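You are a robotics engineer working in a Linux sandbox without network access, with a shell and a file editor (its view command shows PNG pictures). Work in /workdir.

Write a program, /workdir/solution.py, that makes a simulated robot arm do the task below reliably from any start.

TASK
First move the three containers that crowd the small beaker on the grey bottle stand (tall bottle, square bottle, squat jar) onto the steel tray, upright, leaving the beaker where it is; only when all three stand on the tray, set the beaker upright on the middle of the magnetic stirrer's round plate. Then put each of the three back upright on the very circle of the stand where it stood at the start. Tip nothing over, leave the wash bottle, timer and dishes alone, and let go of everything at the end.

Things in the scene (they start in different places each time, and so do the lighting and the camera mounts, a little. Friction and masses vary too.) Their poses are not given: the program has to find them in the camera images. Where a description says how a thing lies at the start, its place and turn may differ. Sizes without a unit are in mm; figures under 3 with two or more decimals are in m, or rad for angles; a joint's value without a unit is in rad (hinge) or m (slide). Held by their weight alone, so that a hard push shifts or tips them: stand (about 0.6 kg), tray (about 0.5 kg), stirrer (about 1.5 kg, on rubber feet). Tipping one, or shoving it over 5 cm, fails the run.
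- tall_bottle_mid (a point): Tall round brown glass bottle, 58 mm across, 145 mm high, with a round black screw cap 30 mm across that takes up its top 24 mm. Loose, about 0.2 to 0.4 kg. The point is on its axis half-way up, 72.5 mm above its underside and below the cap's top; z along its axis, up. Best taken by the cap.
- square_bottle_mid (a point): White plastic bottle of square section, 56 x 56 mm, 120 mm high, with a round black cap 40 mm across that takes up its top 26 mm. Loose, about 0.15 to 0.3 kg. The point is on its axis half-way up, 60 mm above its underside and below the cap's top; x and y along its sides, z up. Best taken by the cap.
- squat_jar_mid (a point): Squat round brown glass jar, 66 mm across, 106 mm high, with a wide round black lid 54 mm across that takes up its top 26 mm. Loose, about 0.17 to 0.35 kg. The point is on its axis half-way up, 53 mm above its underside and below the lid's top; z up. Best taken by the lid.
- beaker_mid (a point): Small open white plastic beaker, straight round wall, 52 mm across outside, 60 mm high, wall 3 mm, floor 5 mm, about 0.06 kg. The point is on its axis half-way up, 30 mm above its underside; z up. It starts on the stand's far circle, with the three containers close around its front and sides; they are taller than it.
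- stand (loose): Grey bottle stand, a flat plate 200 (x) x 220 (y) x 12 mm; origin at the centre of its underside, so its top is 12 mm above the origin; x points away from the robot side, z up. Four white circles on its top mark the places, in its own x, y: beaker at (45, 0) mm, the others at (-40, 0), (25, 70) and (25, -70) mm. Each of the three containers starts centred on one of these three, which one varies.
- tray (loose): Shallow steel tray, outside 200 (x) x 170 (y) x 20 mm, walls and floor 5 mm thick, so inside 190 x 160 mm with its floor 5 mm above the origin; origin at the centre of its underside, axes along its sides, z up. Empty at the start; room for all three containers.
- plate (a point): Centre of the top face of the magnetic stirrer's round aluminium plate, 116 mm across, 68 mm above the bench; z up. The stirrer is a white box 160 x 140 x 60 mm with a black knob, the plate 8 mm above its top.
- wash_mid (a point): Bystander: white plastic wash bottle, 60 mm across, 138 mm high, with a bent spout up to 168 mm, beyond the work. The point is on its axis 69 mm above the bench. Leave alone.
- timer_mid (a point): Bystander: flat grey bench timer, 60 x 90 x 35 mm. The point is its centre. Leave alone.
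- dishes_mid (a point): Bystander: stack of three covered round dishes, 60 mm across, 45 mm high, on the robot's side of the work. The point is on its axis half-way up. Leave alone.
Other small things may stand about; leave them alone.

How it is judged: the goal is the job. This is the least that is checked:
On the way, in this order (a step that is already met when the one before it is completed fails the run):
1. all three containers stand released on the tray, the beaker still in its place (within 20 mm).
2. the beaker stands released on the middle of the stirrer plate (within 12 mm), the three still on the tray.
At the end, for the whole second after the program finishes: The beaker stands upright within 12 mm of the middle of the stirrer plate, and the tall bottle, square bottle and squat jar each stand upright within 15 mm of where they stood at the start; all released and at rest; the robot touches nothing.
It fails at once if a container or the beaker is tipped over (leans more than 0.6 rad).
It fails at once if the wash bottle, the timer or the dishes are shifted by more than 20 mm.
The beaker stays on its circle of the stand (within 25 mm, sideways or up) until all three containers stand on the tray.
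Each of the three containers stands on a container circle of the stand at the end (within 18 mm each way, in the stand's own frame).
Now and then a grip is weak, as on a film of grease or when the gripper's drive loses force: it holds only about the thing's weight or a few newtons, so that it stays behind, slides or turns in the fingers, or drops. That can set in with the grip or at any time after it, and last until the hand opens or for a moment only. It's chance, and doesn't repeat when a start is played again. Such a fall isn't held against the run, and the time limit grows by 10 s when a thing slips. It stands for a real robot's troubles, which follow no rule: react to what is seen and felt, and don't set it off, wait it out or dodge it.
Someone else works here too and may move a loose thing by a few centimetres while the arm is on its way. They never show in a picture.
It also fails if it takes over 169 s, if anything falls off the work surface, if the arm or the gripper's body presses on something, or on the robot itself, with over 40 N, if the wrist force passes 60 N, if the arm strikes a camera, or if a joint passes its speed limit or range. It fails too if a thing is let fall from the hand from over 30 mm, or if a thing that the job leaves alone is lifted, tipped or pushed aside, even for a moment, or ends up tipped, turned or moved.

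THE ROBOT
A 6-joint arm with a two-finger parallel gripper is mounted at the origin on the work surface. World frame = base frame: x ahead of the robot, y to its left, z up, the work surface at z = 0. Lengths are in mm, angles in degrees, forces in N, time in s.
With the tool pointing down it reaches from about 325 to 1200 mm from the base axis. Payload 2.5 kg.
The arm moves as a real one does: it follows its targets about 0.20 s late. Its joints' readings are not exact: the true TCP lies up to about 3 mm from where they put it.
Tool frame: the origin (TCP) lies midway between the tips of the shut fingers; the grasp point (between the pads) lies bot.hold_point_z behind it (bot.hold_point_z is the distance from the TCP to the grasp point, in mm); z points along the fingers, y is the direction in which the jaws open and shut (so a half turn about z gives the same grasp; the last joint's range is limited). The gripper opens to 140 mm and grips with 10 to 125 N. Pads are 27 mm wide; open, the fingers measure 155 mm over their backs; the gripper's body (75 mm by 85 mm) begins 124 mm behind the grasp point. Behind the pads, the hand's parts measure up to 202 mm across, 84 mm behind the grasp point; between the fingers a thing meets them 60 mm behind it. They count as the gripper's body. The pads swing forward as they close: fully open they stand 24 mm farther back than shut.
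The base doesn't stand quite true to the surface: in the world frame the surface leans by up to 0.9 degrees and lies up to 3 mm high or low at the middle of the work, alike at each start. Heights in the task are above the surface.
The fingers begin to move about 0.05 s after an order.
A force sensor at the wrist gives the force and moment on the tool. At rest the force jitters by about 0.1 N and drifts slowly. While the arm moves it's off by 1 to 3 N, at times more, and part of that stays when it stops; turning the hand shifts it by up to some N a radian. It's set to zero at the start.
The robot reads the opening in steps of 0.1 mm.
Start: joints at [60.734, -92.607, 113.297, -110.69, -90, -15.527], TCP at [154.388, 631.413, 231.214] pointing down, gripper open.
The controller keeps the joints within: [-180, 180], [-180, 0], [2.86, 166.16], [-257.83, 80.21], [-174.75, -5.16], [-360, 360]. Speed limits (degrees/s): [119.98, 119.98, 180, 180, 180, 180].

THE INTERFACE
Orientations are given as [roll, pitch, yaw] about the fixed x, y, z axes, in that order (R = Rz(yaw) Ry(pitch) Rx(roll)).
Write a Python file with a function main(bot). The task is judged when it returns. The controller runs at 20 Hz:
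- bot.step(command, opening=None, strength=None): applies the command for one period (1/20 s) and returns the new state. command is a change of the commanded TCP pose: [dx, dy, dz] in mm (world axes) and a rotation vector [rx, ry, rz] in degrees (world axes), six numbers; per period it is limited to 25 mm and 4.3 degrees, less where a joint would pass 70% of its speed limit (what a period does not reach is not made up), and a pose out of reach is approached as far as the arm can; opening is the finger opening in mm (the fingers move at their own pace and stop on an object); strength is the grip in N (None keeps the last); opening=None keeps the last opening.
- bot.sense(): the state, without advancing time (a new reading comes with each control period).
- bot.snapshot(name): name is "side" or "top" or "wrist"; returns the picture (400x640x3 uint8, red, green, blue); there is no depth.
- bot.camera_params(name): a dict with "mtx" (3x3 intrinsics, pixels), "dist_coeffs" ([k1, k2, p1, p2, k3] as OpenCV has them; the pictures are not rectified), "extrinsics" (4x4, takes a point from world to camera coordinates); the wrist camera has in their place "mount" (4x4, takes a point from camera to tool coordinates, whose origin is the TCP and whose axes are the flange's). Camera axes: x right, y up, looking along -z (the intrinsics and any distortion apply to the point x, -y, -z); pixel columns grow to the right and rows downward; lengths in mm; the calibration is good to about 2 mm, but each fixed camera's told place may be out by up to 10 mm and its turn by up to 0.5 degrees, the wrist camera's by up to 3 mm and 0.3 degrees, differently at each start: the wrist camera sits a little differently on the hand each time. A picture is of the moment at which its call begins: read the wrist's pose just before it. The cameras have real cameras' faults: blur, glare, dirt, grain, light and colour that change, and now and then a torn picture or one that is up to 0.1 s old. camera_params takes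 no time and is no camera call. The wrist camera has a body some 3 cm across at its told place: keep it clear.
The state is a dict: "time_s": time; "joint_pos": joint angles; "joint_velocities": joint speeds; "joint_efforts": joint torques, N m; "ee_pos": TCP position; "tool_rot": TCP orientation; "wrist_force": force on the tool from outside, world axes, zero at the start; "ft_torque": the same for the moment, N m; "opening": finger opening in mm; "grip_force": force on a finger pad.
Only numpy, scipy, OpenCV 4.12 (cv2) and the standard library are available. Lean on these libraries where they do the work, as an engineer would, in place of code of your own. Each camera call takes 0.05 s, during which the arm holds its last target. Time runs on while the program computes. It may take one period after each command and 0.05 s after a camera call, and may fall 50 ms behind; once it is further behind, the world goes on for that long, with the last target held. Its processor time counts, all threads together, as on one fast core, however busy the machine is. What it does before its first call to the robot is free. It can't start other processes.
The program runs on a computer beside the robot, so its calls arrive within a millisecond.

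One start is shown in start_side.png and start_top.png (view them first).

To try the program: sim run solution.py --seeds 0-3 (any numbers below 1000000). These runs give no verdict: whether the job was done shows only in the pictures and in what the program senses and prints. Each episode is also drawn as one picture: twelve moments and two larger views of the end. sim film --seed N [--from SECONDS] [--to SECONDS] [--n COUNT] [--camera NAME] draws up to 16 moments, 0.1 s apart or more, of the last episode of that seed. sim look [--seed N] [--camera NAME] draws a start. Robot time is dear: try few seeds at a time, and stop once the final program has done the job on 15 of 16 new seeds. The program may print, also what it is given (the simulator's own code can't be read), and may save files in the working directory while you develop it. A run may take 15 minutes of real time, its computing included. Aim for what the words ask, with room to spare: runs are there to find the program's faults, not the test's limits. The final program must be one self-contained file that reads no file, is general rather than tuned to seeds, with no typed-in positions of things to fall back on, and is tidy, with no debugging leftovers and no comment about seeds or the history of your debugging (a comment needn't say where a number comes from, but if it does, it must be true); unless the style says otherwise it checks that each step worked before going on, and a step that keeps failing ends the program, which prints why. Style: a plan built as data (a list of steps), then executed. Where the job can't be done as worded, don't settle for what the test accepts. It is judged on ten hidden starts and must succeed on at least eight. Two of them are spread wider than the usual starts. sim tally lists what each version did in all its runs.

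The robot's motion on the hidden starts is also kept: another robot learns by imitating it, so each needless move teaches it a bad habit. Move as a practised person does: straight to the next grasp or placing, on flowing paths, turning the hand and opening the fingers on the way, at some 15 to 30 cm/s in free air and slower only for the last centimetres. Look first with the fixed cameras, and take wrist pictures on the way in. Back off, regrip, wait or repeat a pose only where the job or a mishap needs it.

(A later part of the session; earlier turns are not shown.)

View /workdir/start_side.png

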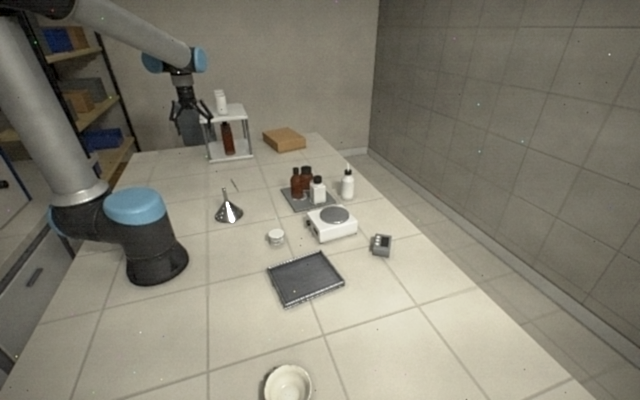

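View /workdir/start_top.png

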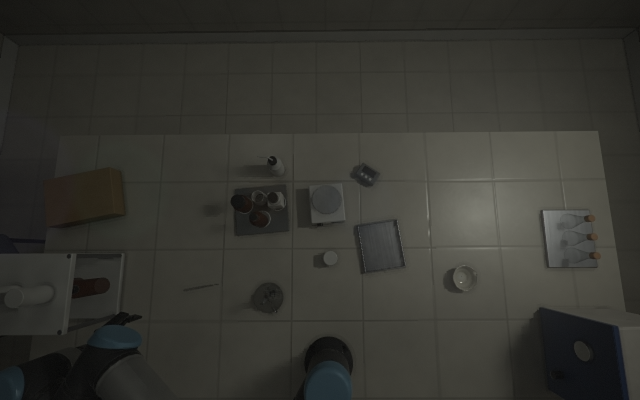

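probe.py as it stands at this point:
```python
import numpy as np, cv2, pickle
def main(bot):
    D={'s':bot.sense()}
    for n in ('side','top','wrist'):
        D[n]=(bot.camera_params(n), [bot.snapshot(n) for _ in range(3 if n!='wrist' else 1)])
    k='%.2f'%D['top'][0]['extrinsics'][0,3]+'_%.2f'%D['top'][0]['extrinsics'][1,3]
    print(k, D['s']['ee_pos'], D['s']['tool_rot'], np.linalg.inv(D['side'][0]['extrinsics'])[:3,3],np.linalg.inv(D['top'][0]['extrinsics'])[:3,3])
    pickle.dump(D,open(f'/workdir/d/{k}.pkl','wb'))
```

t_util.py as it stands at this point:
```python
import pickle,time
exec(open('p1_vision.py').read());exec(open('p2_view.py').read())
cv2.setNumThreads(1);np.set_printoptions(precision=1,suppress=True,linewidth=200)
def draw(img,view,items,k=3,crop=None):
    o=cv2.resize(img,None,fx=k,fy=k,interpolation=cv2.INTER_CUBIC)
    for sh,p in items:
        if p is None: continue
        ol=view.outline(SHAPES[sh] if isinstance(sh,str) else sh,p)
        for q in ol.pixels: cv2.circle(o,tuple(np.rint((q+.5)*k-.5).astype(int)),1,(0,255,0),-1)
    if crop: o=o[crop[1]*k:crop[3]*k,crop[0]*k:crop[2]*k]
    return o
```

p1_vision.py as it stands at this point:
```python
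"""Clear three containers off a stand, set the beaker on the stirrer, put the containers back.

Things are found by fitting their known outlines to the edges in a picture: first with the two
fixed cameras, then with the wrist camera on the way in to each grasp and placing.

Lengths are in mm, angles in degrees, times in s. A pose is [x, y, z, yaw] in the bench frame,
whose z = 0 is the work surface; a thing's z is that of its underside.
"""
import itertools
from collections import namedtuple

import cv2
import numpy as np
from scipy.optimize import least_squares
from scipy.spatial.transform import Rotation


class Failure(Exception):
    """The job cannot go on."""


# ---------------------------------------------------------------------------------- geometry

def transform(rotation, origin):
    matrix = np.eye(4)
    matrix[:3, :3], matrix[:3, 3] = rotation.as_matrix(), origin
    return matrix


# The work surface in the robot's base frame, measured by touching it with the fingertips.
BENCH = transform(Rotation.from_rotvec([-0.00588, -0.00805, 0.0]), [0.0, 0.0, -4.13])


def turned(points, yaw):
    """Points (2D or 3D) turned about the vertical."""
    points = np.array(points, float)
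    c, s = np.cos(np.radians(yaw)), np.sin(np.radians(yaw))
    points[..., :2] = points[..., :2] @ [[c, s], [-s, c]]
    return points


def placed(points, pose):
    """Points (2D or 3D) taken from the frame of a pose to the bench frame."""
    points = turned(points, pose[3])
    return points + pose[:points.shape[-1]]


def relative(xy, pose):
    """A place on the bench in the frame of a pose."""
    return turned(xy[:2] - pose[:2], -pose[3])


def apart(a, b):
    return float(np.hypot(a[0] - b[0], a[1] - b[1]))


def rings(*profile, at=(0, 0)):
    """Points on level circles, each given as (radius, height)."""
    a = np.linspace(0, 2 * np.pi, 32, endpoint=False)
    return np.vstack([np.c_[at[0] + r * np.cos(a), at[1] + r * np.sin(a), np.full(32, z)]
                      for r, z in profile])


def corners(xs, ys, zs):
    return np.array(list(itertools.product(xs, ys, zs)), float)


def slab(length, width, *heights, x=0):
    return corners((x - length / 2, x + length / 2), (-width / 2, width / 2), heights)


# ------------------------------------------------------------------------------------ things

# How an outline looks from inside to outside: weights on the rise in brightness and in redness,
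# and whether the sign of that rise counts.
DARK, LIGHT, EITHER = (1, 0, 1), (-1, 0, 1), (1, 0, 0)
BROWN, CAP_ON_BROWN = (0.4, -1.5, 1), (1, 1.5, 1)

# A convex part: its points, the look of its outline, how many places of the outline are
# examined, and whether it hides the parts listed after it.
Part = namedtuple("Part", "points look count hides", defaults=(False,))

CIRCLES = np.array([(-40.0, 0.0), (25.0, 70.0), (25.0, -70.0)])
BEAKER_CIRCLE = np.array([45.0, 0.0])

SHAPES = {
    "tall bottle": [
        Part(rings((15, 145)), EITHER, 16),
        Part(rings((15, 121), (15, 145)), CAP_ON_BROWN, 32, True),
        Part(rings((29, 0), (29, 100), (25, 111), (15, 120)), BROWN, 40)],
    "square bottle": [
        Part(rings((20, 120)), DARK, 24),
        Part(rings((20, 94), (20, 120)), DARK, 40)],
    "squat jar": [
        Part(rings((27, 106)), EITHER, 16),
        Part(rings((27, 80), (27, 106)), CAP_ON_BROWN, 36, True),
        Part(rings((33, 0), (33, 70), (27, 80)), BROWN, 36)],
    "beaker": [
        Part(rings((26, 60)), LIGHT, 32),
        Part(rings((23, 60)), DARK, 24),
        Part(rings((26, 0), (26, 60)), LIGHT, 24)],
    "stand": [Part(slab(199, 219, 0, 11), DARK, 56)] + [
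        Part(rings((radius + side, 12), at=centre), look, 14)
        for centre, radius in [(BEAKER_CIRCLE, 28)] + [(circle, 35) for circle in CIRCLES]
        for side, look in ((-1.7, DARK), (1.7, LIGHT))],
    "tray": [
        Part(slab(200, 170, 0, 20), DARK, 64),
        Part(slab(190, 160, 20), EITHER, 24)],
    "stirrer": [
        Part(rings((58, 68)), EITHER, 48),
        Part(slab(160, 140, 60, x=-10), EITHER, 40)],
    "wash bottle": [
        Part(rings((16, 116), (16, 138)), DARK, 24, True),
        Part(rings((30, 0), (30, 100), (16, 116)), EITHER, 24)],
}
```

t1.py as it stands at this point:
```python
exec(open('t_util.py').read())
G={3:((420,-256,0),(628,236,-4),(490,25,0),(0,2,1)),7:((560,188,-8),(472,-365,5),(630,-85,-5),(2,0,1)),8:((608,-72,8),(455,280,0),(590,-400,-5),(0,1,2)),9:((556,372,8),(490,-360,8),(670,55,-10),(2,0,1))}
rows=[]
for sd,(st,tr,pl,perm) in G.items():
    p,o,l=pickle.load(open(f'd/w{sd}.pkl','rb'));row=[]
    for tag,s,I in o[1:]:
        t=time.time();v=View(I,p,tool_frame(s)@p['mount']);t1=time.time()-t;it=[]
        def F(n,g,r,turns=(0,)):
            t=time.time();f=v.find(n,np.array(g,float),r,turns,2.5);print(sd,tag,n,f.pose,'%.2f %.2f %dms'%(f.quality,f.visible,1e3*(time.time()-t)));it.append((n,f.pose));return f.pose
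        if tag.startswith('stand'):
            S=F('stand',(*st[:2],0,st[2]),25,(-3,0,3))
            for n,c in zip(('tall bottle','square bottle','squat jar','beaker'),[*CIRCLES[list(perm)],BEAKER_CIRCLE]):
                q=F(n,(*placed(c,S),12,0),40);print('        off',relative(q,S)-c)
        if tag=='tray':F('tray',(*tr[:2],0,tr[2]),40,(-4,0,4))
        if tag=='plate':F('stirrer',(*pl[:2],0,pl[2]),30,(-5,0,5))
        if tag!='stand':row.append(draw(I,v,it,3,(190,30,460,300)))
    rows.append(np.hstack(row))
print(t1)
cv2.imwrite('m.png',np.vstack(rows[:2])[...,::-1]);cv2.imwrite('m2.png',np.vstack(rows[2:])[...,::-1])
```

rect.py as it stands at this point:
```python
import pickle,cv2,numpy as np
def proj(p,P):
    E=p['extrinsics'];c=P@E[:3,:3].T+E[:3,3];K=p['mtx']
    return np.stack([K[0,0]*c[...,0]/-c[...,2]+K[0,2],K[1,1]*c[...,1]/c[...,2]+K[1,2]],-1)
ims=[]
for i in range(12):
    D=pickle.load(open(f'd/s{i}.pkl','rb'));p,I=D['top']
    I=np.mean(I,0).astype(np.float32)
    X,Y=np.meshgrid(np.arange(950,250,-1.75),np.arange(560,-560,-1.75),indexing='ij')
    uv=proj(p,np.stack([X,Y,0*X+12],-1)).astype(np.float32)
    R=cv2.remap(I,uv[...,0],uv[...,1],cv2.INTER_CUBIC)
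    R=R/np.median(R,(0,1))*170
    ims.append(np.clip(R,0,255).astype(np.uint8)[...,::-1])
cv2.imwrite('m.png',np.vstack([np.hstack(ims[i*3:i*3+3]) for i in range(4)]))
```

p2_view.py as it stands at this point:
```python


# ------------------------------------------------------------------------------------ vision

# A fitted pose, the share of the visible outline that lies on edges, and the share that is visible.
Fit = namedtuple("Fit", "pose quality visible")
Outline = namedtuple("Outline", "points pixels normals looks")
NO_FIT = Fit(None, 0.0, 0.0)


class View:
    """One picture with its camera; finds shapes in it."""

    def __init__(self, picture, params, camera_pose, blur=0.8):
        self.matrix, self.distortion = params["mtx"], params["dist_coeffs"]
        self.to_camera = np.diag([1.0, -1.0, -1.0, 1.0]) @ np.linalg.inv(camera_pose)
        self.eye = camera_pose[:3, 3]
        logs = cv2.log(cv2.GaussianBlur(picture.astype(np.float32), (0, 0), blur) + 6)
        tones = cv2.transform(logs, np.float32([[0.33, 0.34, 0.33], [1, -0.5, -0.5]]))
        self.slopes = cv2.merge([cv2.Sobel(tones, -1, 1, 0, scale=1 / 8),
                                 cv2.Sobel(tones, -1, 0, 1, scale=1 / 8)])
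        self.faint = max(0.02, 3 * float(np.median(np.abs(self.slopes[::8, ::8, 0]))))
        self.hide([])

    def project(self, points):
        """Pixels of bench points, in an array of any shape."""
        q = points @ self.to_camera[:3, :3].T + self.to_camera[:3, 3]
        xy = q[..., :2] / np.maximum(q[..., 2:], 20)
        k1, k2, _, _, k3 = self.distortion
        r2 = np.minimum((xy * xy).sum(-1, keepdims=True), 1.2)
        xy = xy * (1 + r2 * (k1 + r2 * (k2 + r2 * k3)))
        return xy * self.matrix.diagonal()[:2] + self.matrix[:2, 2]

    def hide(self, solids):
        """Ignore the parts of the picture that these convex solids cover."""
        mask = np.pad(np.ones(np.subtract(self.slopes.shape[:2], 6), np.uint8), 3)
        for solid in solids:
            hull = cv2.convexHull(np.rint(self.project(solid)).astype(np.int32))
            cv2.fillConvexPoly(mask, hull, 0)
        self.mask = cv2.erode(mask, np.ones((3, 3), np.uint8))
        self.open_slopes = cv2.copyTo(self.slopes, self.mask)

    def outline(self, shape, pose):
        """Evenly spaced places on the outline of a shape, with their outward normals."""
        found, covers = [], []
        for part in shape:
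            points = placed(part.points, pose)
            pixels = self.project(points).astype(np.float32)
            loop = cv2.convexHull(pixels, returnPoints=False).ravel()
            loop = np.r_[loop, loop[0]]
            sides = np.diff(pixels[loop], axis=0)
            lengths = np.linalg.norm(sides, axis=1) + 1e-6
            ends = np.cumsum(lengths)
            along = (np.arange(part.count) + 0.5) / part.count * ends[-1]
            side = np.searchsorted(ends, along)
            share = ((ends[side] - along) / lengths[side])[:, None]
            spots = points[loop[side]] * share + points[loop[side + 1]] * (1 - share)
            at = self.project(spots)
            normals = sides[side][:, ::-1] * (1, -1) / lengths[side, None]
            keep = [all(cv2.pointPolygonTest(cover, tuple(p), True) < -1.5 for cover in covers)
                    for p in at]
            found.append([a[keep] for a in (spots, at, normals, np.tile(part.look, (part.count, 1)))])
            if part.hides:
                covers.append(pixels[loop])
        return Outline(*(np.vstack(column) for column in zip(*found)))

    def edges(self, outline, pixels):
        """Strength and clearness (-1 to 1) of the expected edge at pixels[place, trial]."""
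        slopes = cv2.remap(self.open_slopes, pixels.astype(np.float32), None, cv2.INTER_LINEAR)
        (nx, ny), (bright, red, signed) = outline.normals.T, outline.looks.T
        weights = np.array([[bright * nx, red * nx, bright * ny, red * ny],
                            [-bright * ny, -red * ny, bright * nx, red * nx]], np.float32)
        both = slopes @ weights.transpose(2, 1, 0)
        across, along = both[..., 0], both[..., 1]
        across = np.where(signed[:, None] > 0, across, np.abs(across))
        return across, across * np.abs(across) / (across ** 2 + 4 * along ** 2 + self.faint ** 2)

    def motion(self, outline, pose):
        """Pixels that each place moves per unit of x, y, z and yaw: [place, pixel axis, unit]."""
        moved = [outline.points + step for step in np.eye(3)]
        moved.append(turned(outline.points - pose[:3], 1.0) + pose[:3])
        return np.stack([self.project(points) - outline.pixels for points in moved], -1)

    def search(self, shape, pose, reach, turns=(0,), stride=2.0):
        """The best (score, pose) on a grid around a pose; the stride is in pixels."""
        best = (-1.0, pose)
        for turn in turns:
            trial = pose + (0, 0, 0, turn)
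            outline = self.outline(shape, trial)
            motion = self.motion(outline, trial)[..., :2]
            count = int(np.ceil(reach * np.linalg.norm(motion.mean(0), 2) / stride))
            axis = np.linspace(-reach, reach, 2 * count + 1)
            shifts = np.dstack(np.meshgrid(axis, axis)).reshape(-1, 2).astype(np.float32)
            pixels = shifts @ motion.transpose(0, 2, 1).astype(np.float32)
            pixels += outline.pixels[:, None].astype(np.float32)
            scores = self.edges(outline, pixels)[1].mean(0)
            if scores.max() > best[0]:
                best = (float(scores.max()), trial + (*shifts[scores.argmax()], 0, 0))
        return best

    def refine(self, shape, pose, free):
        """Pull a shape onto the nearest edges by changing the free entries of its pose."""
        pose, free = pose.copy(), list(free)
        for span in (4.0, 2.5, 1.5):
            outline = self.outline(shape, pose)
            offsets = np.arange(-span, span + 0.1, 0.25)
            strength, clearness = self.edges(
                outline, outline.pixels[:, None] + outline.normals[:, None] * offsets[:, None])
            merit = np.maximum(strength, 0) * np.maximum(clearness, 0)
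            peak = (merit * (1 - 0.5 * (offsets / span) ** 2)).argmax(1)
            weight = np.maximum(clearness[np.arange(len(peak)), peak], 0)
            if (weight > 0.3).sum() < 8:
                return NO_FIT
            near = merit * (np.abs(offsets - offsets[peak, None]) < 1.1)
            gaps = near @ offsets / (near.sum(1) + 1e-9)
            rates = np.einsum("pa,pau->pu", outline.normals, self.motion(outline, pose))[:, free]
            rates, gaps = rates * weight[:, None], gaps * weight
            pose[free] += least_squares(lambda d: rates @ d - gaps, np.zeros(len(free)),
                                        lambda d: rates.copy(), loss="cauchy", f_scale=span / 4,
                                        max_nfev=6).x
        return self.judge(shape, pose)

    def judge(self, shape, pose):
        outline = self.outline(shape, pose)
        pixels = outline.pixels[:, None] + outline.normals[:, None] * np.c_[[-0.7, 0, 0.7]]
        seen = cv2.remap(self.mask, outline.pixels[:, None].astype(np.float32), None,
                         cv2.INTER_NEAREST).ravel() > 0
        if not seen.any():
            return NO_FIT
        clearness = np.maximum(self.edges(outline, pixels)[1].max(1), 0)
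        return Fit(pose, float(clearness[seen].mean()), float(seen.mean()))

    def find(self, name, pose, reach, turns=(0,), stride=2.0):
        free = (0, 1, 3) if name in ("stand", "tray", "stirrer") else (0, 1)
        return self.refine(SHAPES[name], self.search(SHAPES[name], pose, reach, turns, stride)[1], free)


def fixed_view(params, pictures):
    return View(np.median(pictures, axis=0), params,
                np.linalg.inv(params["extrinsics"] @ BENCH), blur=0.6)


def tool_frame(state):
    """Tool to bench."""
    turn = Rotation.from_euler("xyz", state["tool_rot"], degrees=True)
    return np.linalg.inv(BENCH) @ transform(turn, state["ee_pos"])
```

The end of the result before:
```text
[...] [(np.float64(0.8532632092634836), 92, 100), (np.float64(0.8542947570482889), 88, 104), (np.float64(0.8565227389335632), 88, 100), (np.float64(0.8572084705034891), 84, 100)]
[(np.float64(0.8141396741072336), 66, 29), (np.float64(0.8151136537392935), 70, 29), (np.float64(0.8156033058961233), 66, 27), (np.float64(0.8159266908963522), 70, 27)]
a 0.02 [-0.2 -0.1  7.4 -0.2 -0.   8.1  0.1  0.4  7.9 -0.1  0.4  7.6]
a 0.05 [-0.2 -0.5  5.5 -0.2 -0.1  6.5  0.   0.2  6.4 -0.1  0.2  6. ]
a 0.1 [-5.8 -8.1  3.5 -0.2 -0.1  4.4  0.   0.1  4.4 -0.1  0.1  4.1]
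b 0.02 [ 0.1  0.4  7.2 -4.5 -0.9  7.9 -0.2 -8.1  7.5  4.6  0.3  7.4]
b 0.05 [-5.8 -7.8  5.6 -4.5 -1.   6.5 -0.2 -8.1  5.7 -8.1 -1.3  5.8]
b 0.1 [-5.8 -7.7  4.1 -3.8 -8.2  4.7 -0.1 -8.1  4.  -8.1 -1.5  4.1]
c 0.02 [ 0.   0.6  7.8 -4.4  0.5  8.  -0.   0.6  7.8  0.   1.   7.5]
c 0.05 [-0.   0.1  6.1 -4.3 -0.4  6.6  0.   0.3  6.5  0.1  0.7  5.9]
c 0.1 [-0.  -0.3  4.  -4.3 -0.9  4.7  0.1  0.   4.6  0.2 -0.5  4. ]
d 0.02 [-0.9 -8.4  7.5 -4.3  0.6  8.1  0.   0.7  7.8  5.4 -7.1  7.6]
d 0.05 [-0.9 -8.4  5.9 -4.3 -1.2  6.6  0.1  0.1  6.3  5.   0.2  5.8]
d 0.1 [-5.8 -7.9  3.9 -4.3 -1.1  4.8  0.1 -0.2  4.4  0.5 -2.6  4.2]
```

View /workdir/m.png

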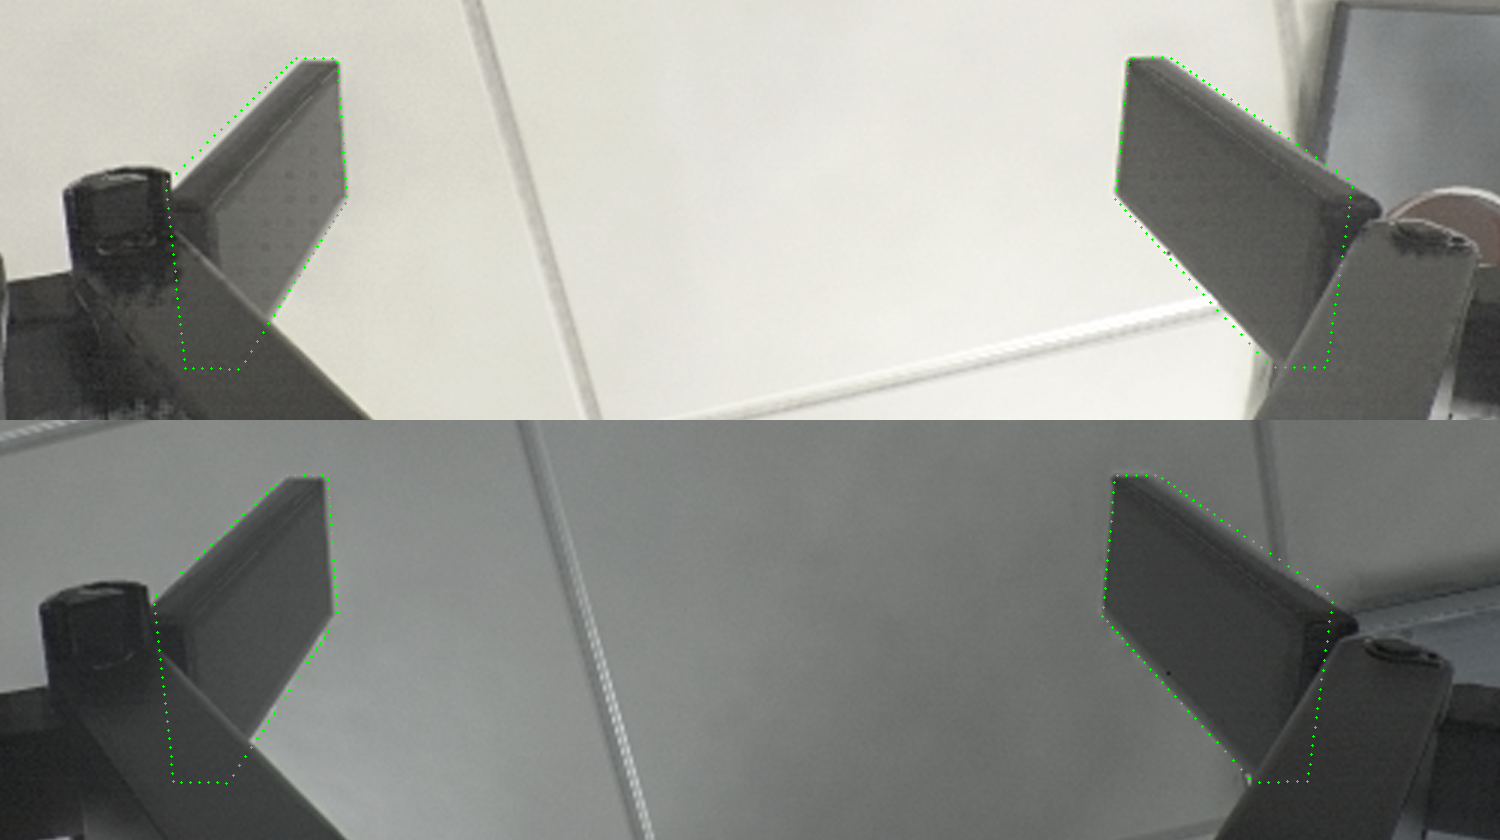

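```bash
cd /workdir; python3 - <<'E'
s=open('p1_vision.py').read()
s=s.replace("rings((29, 0), (29, 100), (25, 111), (15, 120))","rings((28.7, 0), (28.7, 87), (24, 101), (15, 112))").replace("rings((33, 0), (33, 70), (27, 80))","rings((32.7, 0), (32.7, 68), (27, 78))")
s=s.replace('''        Part(slab(200, 170, 0, 20), DARK, 64),
        Part(slab(190, 160, 20), EITHER, 24)],''','''        Part(slab(200, 170, 0, 18), EITHER, 48),
        Part(slab(191, 161, 18), DARK, 48)],''')
s=s.replace("rings((16, 116), (16, 138))","rings((16, 120), (16, 138))").replace("(30, 100), (16, 116)","(30, 92), (16, 116)")
open('p1_vision.py','w').write(s)
E
cat > t4.py <<'E'
exec(open('t_util.py').read())
W={sd:pickle.load(open(f'd/w{sd}.pkl','rb')) for sd in (3,7,8,9)}
def V(sd,k):
    M=W[sd][0]['mount'].copy();M[2,3]+=3.8
    return View(W[sd][1][k][2],W[sd][0],tool_frame(W[sd][1][k][1])@M)
def rectify(I,v,pose,z,h=115,s=4):
    a=np.arange(h,-h,-1/s);X,Y=np.meshgrid(a,a,indexing='ij');uv=v.project(placed(np.dstack([X,Y,0*X+z]),pose)).astype('f4')
    R=cv2.remap(I,uv,None,cv2.INTER_CUBIC)
    for x in (-100,-50,0,50,100):
      for y in (-85,-40,0,40,85):cv2.circle(R,((h-y)*s,(h-x)*s),2,(255,0,0),-1)
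    return R
r=[]
for sd,g in ((3,(613,258,0,-6)),(7,(470,-367,0,6)),(8,(445,287,0,-2)),(9,(482,-363,0,7))):
    for faint in (.1,.05,.02):
        v=V(sd,3);v.faint=faint;f=v.find('tray',np.array(g,float),20);print(faint,f)
    r.append(rectify(W[sd][1][3][2],v,f.pose,18))
cv2.imwrite('m.png',np.vstack([np.hstack(r[:2]),np.hstack(r[2:])])[...,::-1])
E
python3 t4.py
```

View /workdir/m.png

```text
0.1 Fit(pose=array([611.6, 253.5,   0. ,  -6. ]), quality=0.49475693702697754, visible=1.0)
0.05 Fit(pose=array([611.7, 253.5,   0. ,  -6.1]), quality=0.6675019264221191, visible=1.0)
0.02 Fit(pose=array([611.8, 253.5,   0. ,  -6. ]), quality=0.7731929421424866, visible=1.0)
0.1 Fit(pose=array([ 469.9, -371.2,    0. ,    5.8]), quality=0.531243085861206, visible=1.0)
0.05 Fit(pose=array([ 470. , -371.1,    0. ,    5.8]), quality=0.7119454741477966, visible=1.0)
0.02 Fit(pose=array([ 470. , -371.1,    0. ,    5.8]), quality=0.8287274837493896, visible=1.0)
0.1 Fit(pose=array([449.2, 282.4,   0. ,  -2.3]), quality=0.4867337644100189, visible=1.0)
0.05 Fit(pose=array([449.2, 282.5,   0. ,  -2.3]), quality=0.684848964214325, visible=1.0)
0.02 Fit(pose=array([449.1, 282.5,   0. ,  -2.3]), quality=0.8128550052642822, visible=1.0)
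0.1 Fit(pose=array([ 478.3, -367.5,    0. ,    7.3]), quality=0.5532195568084717, visible=1.0)
0.05 Fit(pose=array([ 478.3, -367.5,    0. ,    7.3]), quality=0.7085346579551697, visible=1.0)
0.02 Fit(pose=array([ 478.3, -367.5,    0. ,    7.3]), quality=0.8121560215950012, visible=1.0)
```

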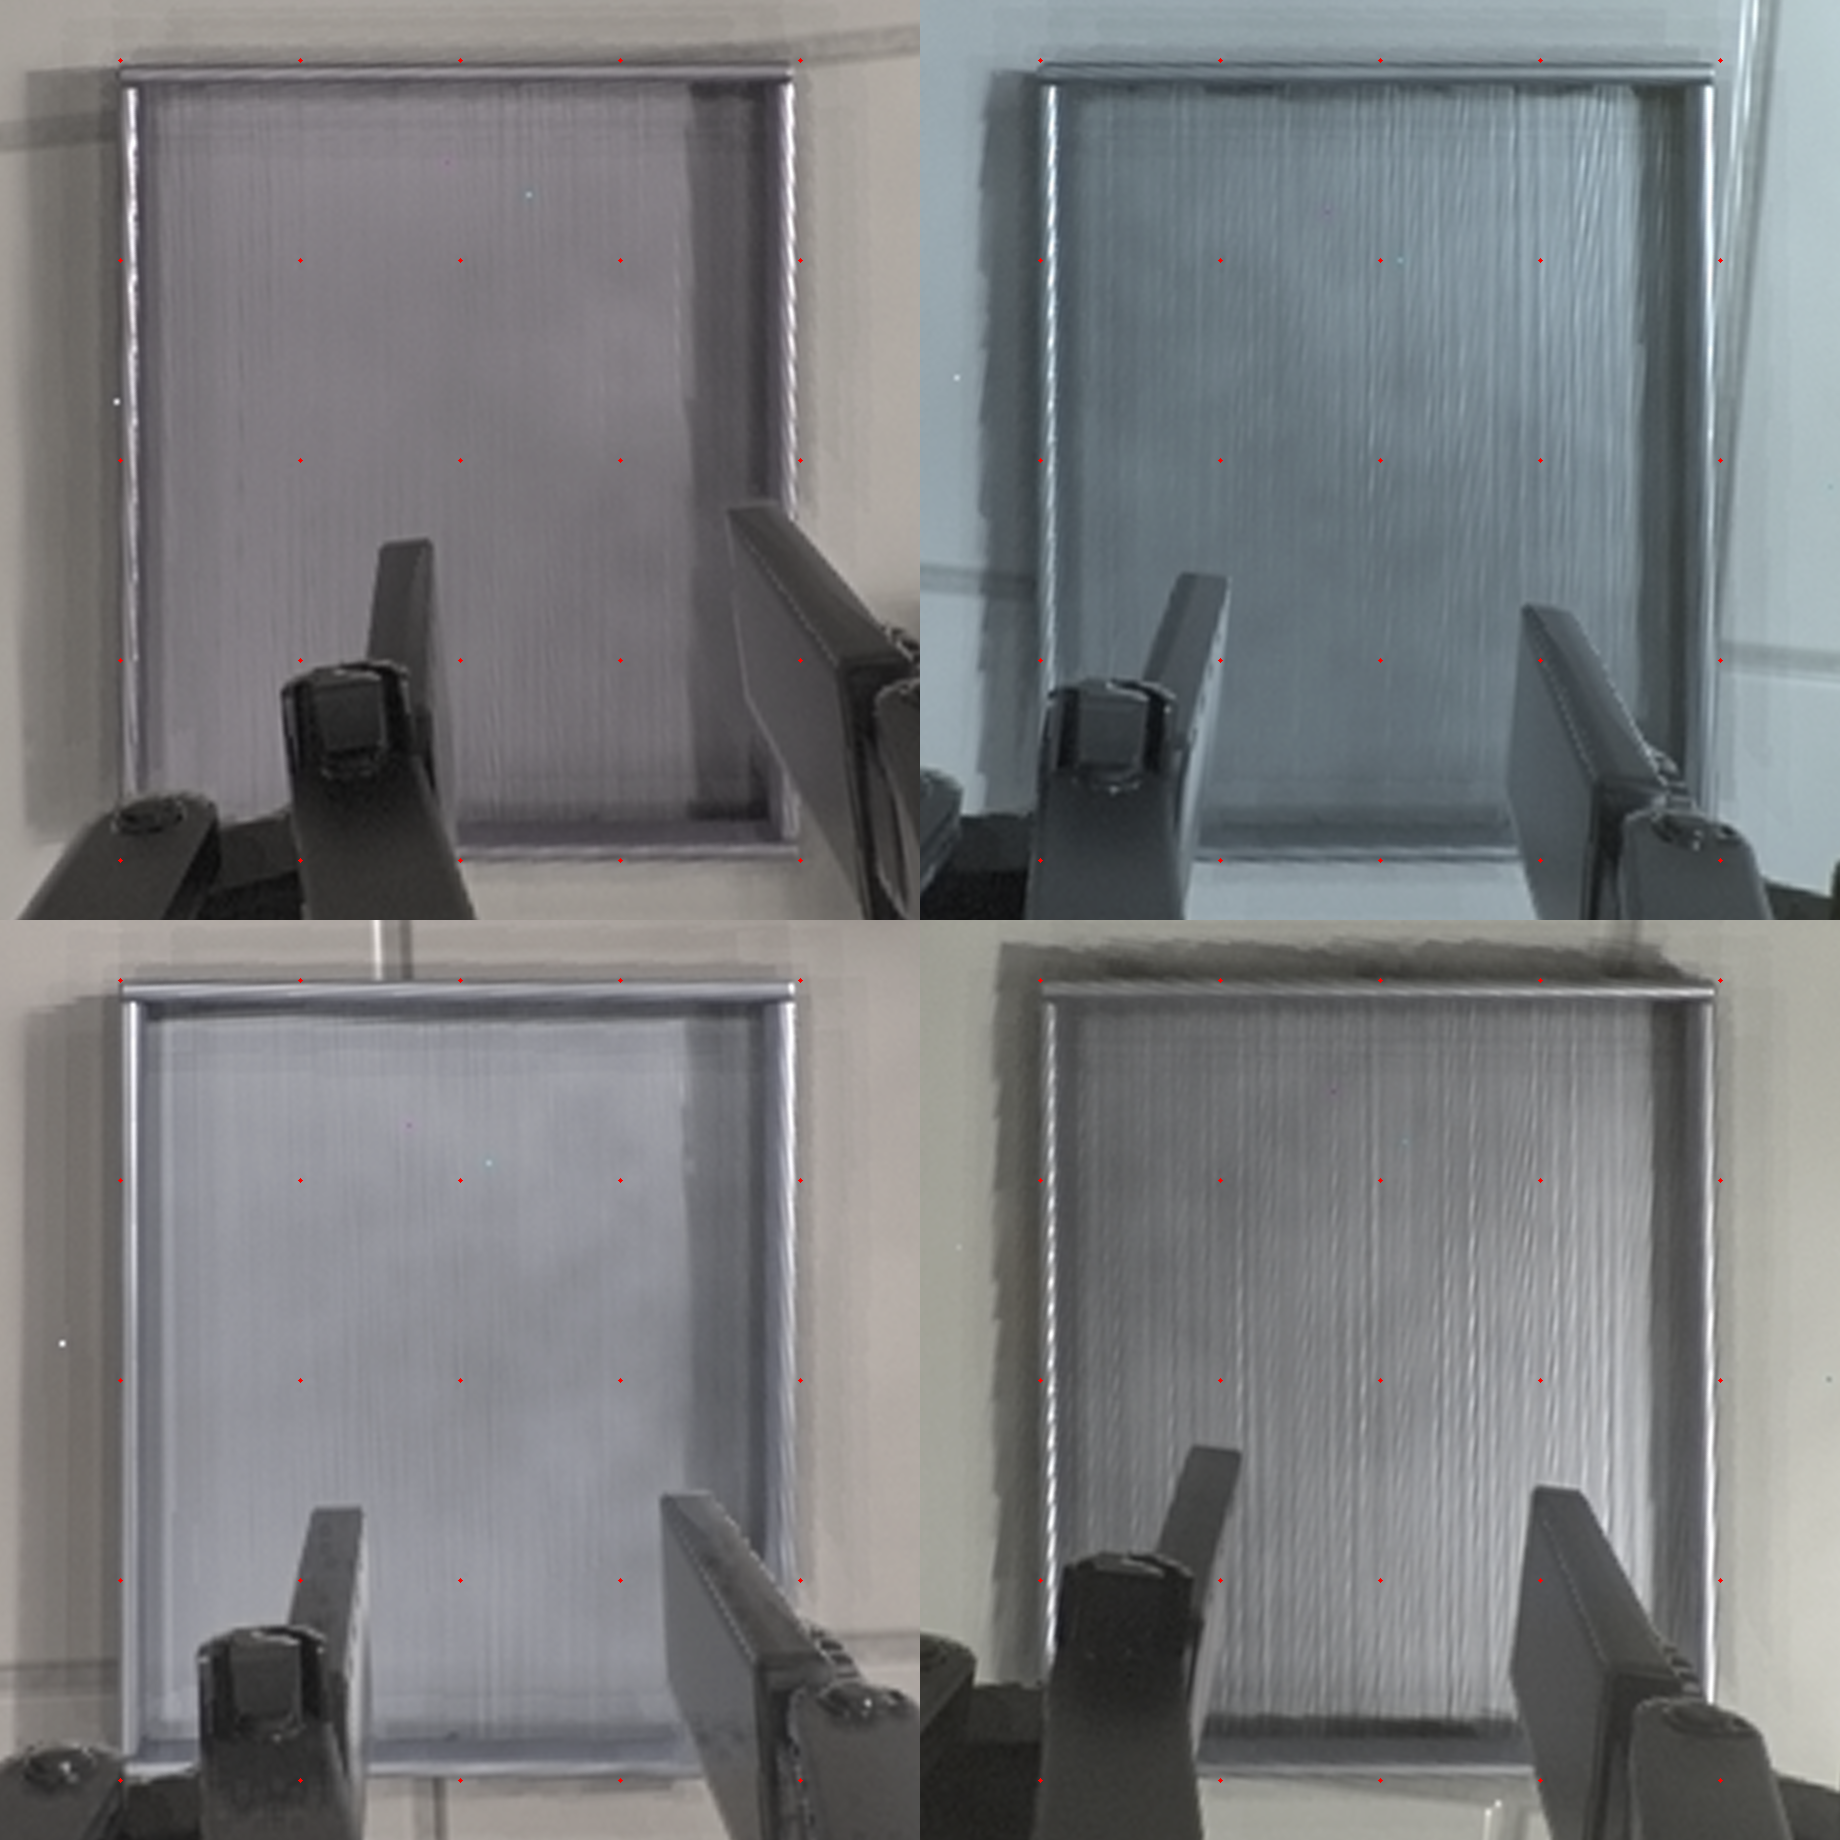

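```bash
cd /workdir; sim run probe.py --seeds 12-35 > probe.log; python3 - <<'E'
import re,os
ks=re.findall(r'\n    (\S+_\S+) ',open('probe.log').read())
for i,k in enumerate(ks): os.rename(f'd/{k}.pkl',f'd/s{i+12}.pkl')
E
sed -i 's/self.faint = max(0.02,/self.faint = max(0.035,/' p2_view.py
cat > p3_survey.py <<'E'


CONTAINERS = ("tall bottle", "square bottle", "squat jar")
STAND_TOP = 12.0

# What a fixed camera, at some 4 mm a pixel, can make out of the things on the bench.
FAR_SHAPES = {
    "stand": [Part(slab(200, 220, 0, 12), DARK, 40)],
    "tray": [Part(slab(202, 172, 0, 20), DARK, 40)],
    "stirrer": [Part(rings((58, 68)), EITHER, 24), Part(slab(160, 140, 60, x=-10), EITHER, 24)],
    "wash bottle": SHAPES["wash bottle"],
}


def sightings(views, name, turns, count=4):
    """The likeliest (score, pose) of a thing anywhere in the arm's reach, best first."""
    top, side = views
    shape = FAR_SHAPES[name]
    tiles = [top.search(shape, np.array([x, y, 0.0, 0.0]), 70, turns, stride=1.6)
             for x in np.arange(380, 941, 140) for y in np.arange(-560, 561, 140)]
    found = []
    for _, pose in sorted(tiles, key=lambda tile: -tile[0]):
        if len(found) < count and all(apart(pose, other) > 60 for _, other in found):
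            score, pose = top.search(shape, pose, 8, (-4, -2, 0, 2, 4), stride=0.5)
            found.append((score + side.search(shape, pose, 28, stride=0.7)[0], pose))
    return sorted(found, key=lambda sighting: -sighting[0])


def survey(views):
    """Poses of the things on the bench, from the two fixed cameras."""
    turns = np.arange(-42, 43, 7)
    options = [sightings(views, name, turns) for name in ("stand", "tray", "stirrer")]
    options.append(sightings(views, "wash bottle", (0,), 8))
    layouts = [layout for layout in itertools.product(*options)
               if all(apart(a[1], b[1]) > 125 for a, b in itertools.combinations(layout, 2))]
    if not layouts:
        raise Failure("the fixed cameras do not show the stand, the tray and the stirrer")
    layout = max(layouts, key=lambda layout: sum(score for score, _ in layout))
    return {name: pose for name, (_, pose) in zip(FAR_SHAPES, layout)},options
E
cat > t5.py <<'E'
exec(open('t_util.py').read());exec(open('p3_survey.py').read())
np.set_printoptions(precision=2)
ims=[]
for i in range(36):
    D=pickle.load(open(f'd/s{i}.pkl','rb'));t=time.time()
    vs=[fixed_view(*D[n]) for n in ('top','side')]
    S,o=survey(vs);print(i,'%.2fs'%(time.time()-t),*[np.array([s for s,_ in x[:3]]) for x in o],S['wash bottle'][:2],[p[3] for p in S.values()])
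    I=D['top'][1][0];I=np.clip(I*(150/np.median(I[150:300,150:500])),0,255).astype('u1')
    ims.append(cv2.resize(draw(I,vs[0],[(FAR_SHAPES[n],p) for n,p in S.items()],2,(170,125,490,305)),None,fx=.75,fy=.75,interpolation=cv2.INTER_AREA))
cv2.imwrite('m.png',np.vstack([np.hstack(ims[i*5:i*5+5]) for i in range(7)])[...,::-1])
E
python3 t5.py
```

View /workdir/m.png

```text
0 2.12s [1.21 0.98 0.76] [1.45 1.14 0.76] [1.37 0.75 0.69] [1.24 1.23 1.13] [760.77 141.6 ] [np.float64(-18.0), np.float64(5.0), np.float64(-17.0), np.float64(-4.0)]
1 2.01s [1.47 1.08 0.6 ] [1.65 1.07 0.89] [1.35 0.84 0.74] [1.31 1.16 1.05] [732.   180.83] [np.float64(14.0), np.float64(-2.0), np.float64(2.0), np.float64(4.0)]
2 1.87s [1.4  1.26 0.68] [1.69 1.01 0.91] [1.41 0.85 0.82] [1.39 1.38 1.26] [759.82 171.82] [np.float64(-14.0), np.float64(-7.0), np.float64(-12.0), np.float64(2.0)]
3 1.99s [1.51 1.02 0.81] [1.44 1.11 0.54] [1.48 0.81 0.7 ] [1.36 1.33 1.  ] [782.91 140.  ] [np.float64(4.0), np.float64(-5.0), np.float64(2.0), np.float64(-4.0)]
4 1.93s [1.43 1.23 0.98] [1.65 1.1  0.86] [1.34 0.86 0.83] [1.46 1.44 1.15] [744.73 218.36] [np.float64(-14.0), np.float64(-7.0), np.float64(-2.0), np.float64(4.0)]
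5 1.87s [1.4  1.07 0.66] [1.67 1.29 0.75] [1.34 0.76 0.71] [1.57 1.44 1.09] [745.93 167.05] [np.float64(-9.0), np.float64(-9.0), np.float64(-10.0), np.float64(4.0)]
6 2.18s [1.47 0.92 0.78] [1.53 1.31 0.69] [1.08 0.82 0.74] [1.39 1.36 1.28] [750.69 149.53] [np.float64(-5.0), np.float64(-3.0), np.float64(14.0), np.float64(4.0)]
7 1.99s [1.38 0.94 0.76] [1.41 1.2  0.68] [1.31 0.73 0.72] [1.41 1.35 1.2 ] [749.09 198.87] [np.float64(-9.0), np.float64(5.0), np.float64(-7.0), np.float64(-2.0)]
8 1.83s [1.21 0.46 0.45] [1.06 0.85 0.6 ] [1.3  0.82 0.78] [1.41 1.39 1.37] [752.25 178.18] [np.float64(11.0), np.float64(-2.0), np.float64(-7.0), np.float64(-2.0)]
9 1.88s [1.48 1.01 0.62] [1.58 1.26 0.57] [1.32 0.7  0.69] [1.45 1.3  1.22] [749.09 201.64] [np.float64(9.0), np.float64(7.0), np.float64(-16.0), np.float64(4.0)]
10 1.81s [1.44 1.05 0.67] [1.51 1.36 0.8 ] [1.5  0.84 0.79] [1.4  1.27 1.08] [759.45 138.  ] [np.float64(-12.0), np.float64(5.0), np.float64(-5.0), np.float64(2.0)]
11 1.81s [1.45 1.19 0.99] [1.55 1.09 0.59] [1.03 0.87 0.87] [1.35 1.16 1.16] [719.27 127.27] [np.float64(-16.0), np.float64(-5.0), np.float64(2.0), np.float64(-4.0)]
12 1.95s [1.41 1.02 0.55] [1.68 1.28 0.72] [1.48 0.77 0.74] [1.48 1.4  1.32] [801.6  159.09] [np.float64(-12.0), np.float64(-7.0), np.float64(2.0), np.float64(-4.0)]
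13 2.05s [1.51 0.73 0.63] [1.6  1.33 0.8 ] [1.35 0.85 0.55] [1.51 1.21 1.02] [753.45 222.73] [np.float64(-9.0), np.float64(-9.0), np.float64(12.0), np.float64(2.0)]
14 1.96s [1.49 1.23 1.18] [1.76 1.07 0.52] [1.49 0.76 0.73] [1.47 1.33 1.24] [787.27 222.73] [np.float64(12.0), np.float64(2.0), np.float64(-16.0), np.float64(-4.0)]
15 1.83s [1.52 1.09 0.57] [1.59 1.33 0.71] [1.48 0.72 0.71] [1.35 1.25 1.23] [804.36 154.73] [np.float64(-16.0), np.float64(-2.0), np.float64(10.0), np.float64(-2.0)]
16 1.85s [1.28 0.52 0.51] [1.63 1.14 0.76] [1.48 0.84 0.75] [1.48 1.46 1.17] [744.73 186.55] [np.float64(-5.0), np.float64(5.0), np.float64(7.0), np.float64(4.0)]
17 2.00s [1.61 1.03 0.63] [1.4  1.28 0.65] [1.34 0.94 0.79] [1.35 1.34 1.3 ] [760.77 225.9 ] [np.float64(-5.0), np.float64(2.0), np.float64(3.0), np.float64(-4.0)]
18 2.07s [1.49 1.13 0.67] [1.65 1.25 0.68] [1.36 0.8  0.79] [1.3  1.28 1.02] [747.09 178.18] [np.float64(-14.0), np.float64(2.0), np.float64(7.0), np.float64(0.0)]
19 2.14s [1.61 1.33 0.76] [1.51 1.16 0.8 ] [1.29 0.79 0.77] [1.28 1.26 1.17] [766.58 205.24] [np.float64(-14.0), np.float64(0.0), np.float64(-2.0), np.float64(4.0)]
20 2.16s [1.6  1.09 0.9 ] [1.65 1.06 0.71] [1.41 0.78 0.73] [1.46 1.35 0.78] [750.69 128.87] [np.float64(2.0), np.float64(9.0), np.float64(-9.0), np.float64(4.0)]
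21 1.84s [1.4  1.13 0.67] [1.55 1.24 0.6 ] [1.48 0.72 0.58] [1.26 1.2  1.14] [734.76 182.95] [np.float64(-14.0), np.float64(-7.0), np.float64(5.0), np.float64(-4.0)]
22 1.88s [1.34 0.83 0.75] [1.32 1.14 0.73] [1.32 0.71 0.71] [1.43 1.4  1.24] [733.16 205.24] [np.float64(5.0), np.float64(5.0), np.float64(-16.0), np.float64(4.0)]
23 1.81s [1.53 0.78 0.78] [1.47 1.33 0.71] [1.25 0.86 0.63] [1.49 1.24 1.04] [802.   194.91] [np.float64(-14.0), np.float64(-5.0), np.float64(-7.0), np.float64(-2.0)]
24 1.88s [1.47 0.78 0.76] [1.35 1.25 0.67] [1.26 0.86 0.74] [1.22 1.14 1.  ] [782.51 179.78] [np.float64(0.0), np.float64(-7.0), np.float64(-5.0), np.float64(0.0)]
25 2.03s [1.5  1.23 0.74] [1.77 1.27 0.64] [1.32 0.86 0.74] [1.44 1.36 1.26] [759.82 216.36] [np.float64(-5.0), np.float64(5.0), np.float64(16.0), np.float64(2.0)]
26 1.89s [1.43 1.11 0.57] [1.67 1.   0.63] [1.26 0.78 0.76] [1.36 1.33 1.29] [730.  155.9] [np.float64(7.0), np.float64(-5.0), np.float64(-5.0), np.float64(-2.0)]
27 2.13s [1.43 0.87 0.54] [1.47 1.23 0.6 ] [1.37 0.84 0.77] [1.46 1.33 1.24] [787.27 131.64] [np.float64(-5.0), np.float64(-5.0), np.float64(-12.0), np.float64(-2.0)]
28 1.85s [1.45 1.04 0.65] [1.32 1.2  0.96] [1.26 0.83 0.78] [1.27 1.27 0.96] [802.   180.18] [np.float64(-16.0), np.float64(9.0), np.float64(12.0), np.float64(4.0)]
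29 1.87s [1.36 0.66 0.64] [1.2  0.93 0.64] [1.34 0.8  0.61] [1.46 1.27 1.15] [784.1 175. ] [np.float64(-9.0), np.float64(-2.0), np.float64(5.0), np.float64(4.0)]
30 2.02s [1.32 0.73 0.53] [1.54 1.24 0.85] [1.33 0.81 0.78] [1.44 1.44 1.18] [784.1  204.17] [np.float64(3.0), np.float64(-7.0), np.float64(4.0), np.float64(0.0)]
31 1.91s [1.46 0.89 0.44] [1.22 1.19 0.48] [1.2  0.76 0.51] [1.31 1.28 1.26] [778.91 180.18] [np.float64(-2.0), np.float64(-5.0), np.float64(16.0), np.float64(-4.0)]
32 1.96s [1.56 1.13 0.78] [1.55 1.16 1.06] [1.23 0.84 0.81] [1.17 1.13 1.05] [734.76 130.44] [np.float64(-7.0), np.float64(2.0), np.float64(5.0), np.float64(4.0)]
33 2.18s [1.55 0.68 0.67] [1.62 1.39 0.7 ] [1.31 0.77 0.62] [1.4  1.34 1.28] [750.13 175.  ] [np.float64(-9.0), np.float64(0.0), np.float64(-16.0), np.float64(4.0)]
34 1.98s [1.43 1.16 0.74] [1.49 1.25 0.61] [1.27 0.9  0.81] [1.46 1.35 1.01] [742.73 203.64] [np.float64(7.0), np.float64(7.0), np.float64(7.0), np.float64(4.0)]
35 2.10s [1.41 1.16 0.86] [1.64 1.14 0.64] [1.28 0.81 0.76] [1.24 1.19 0.89] [803.16 124.11] [np.float64(16.0), np.float64(7.0), np.float64(-12.0), np.float64(-4.0)]
```

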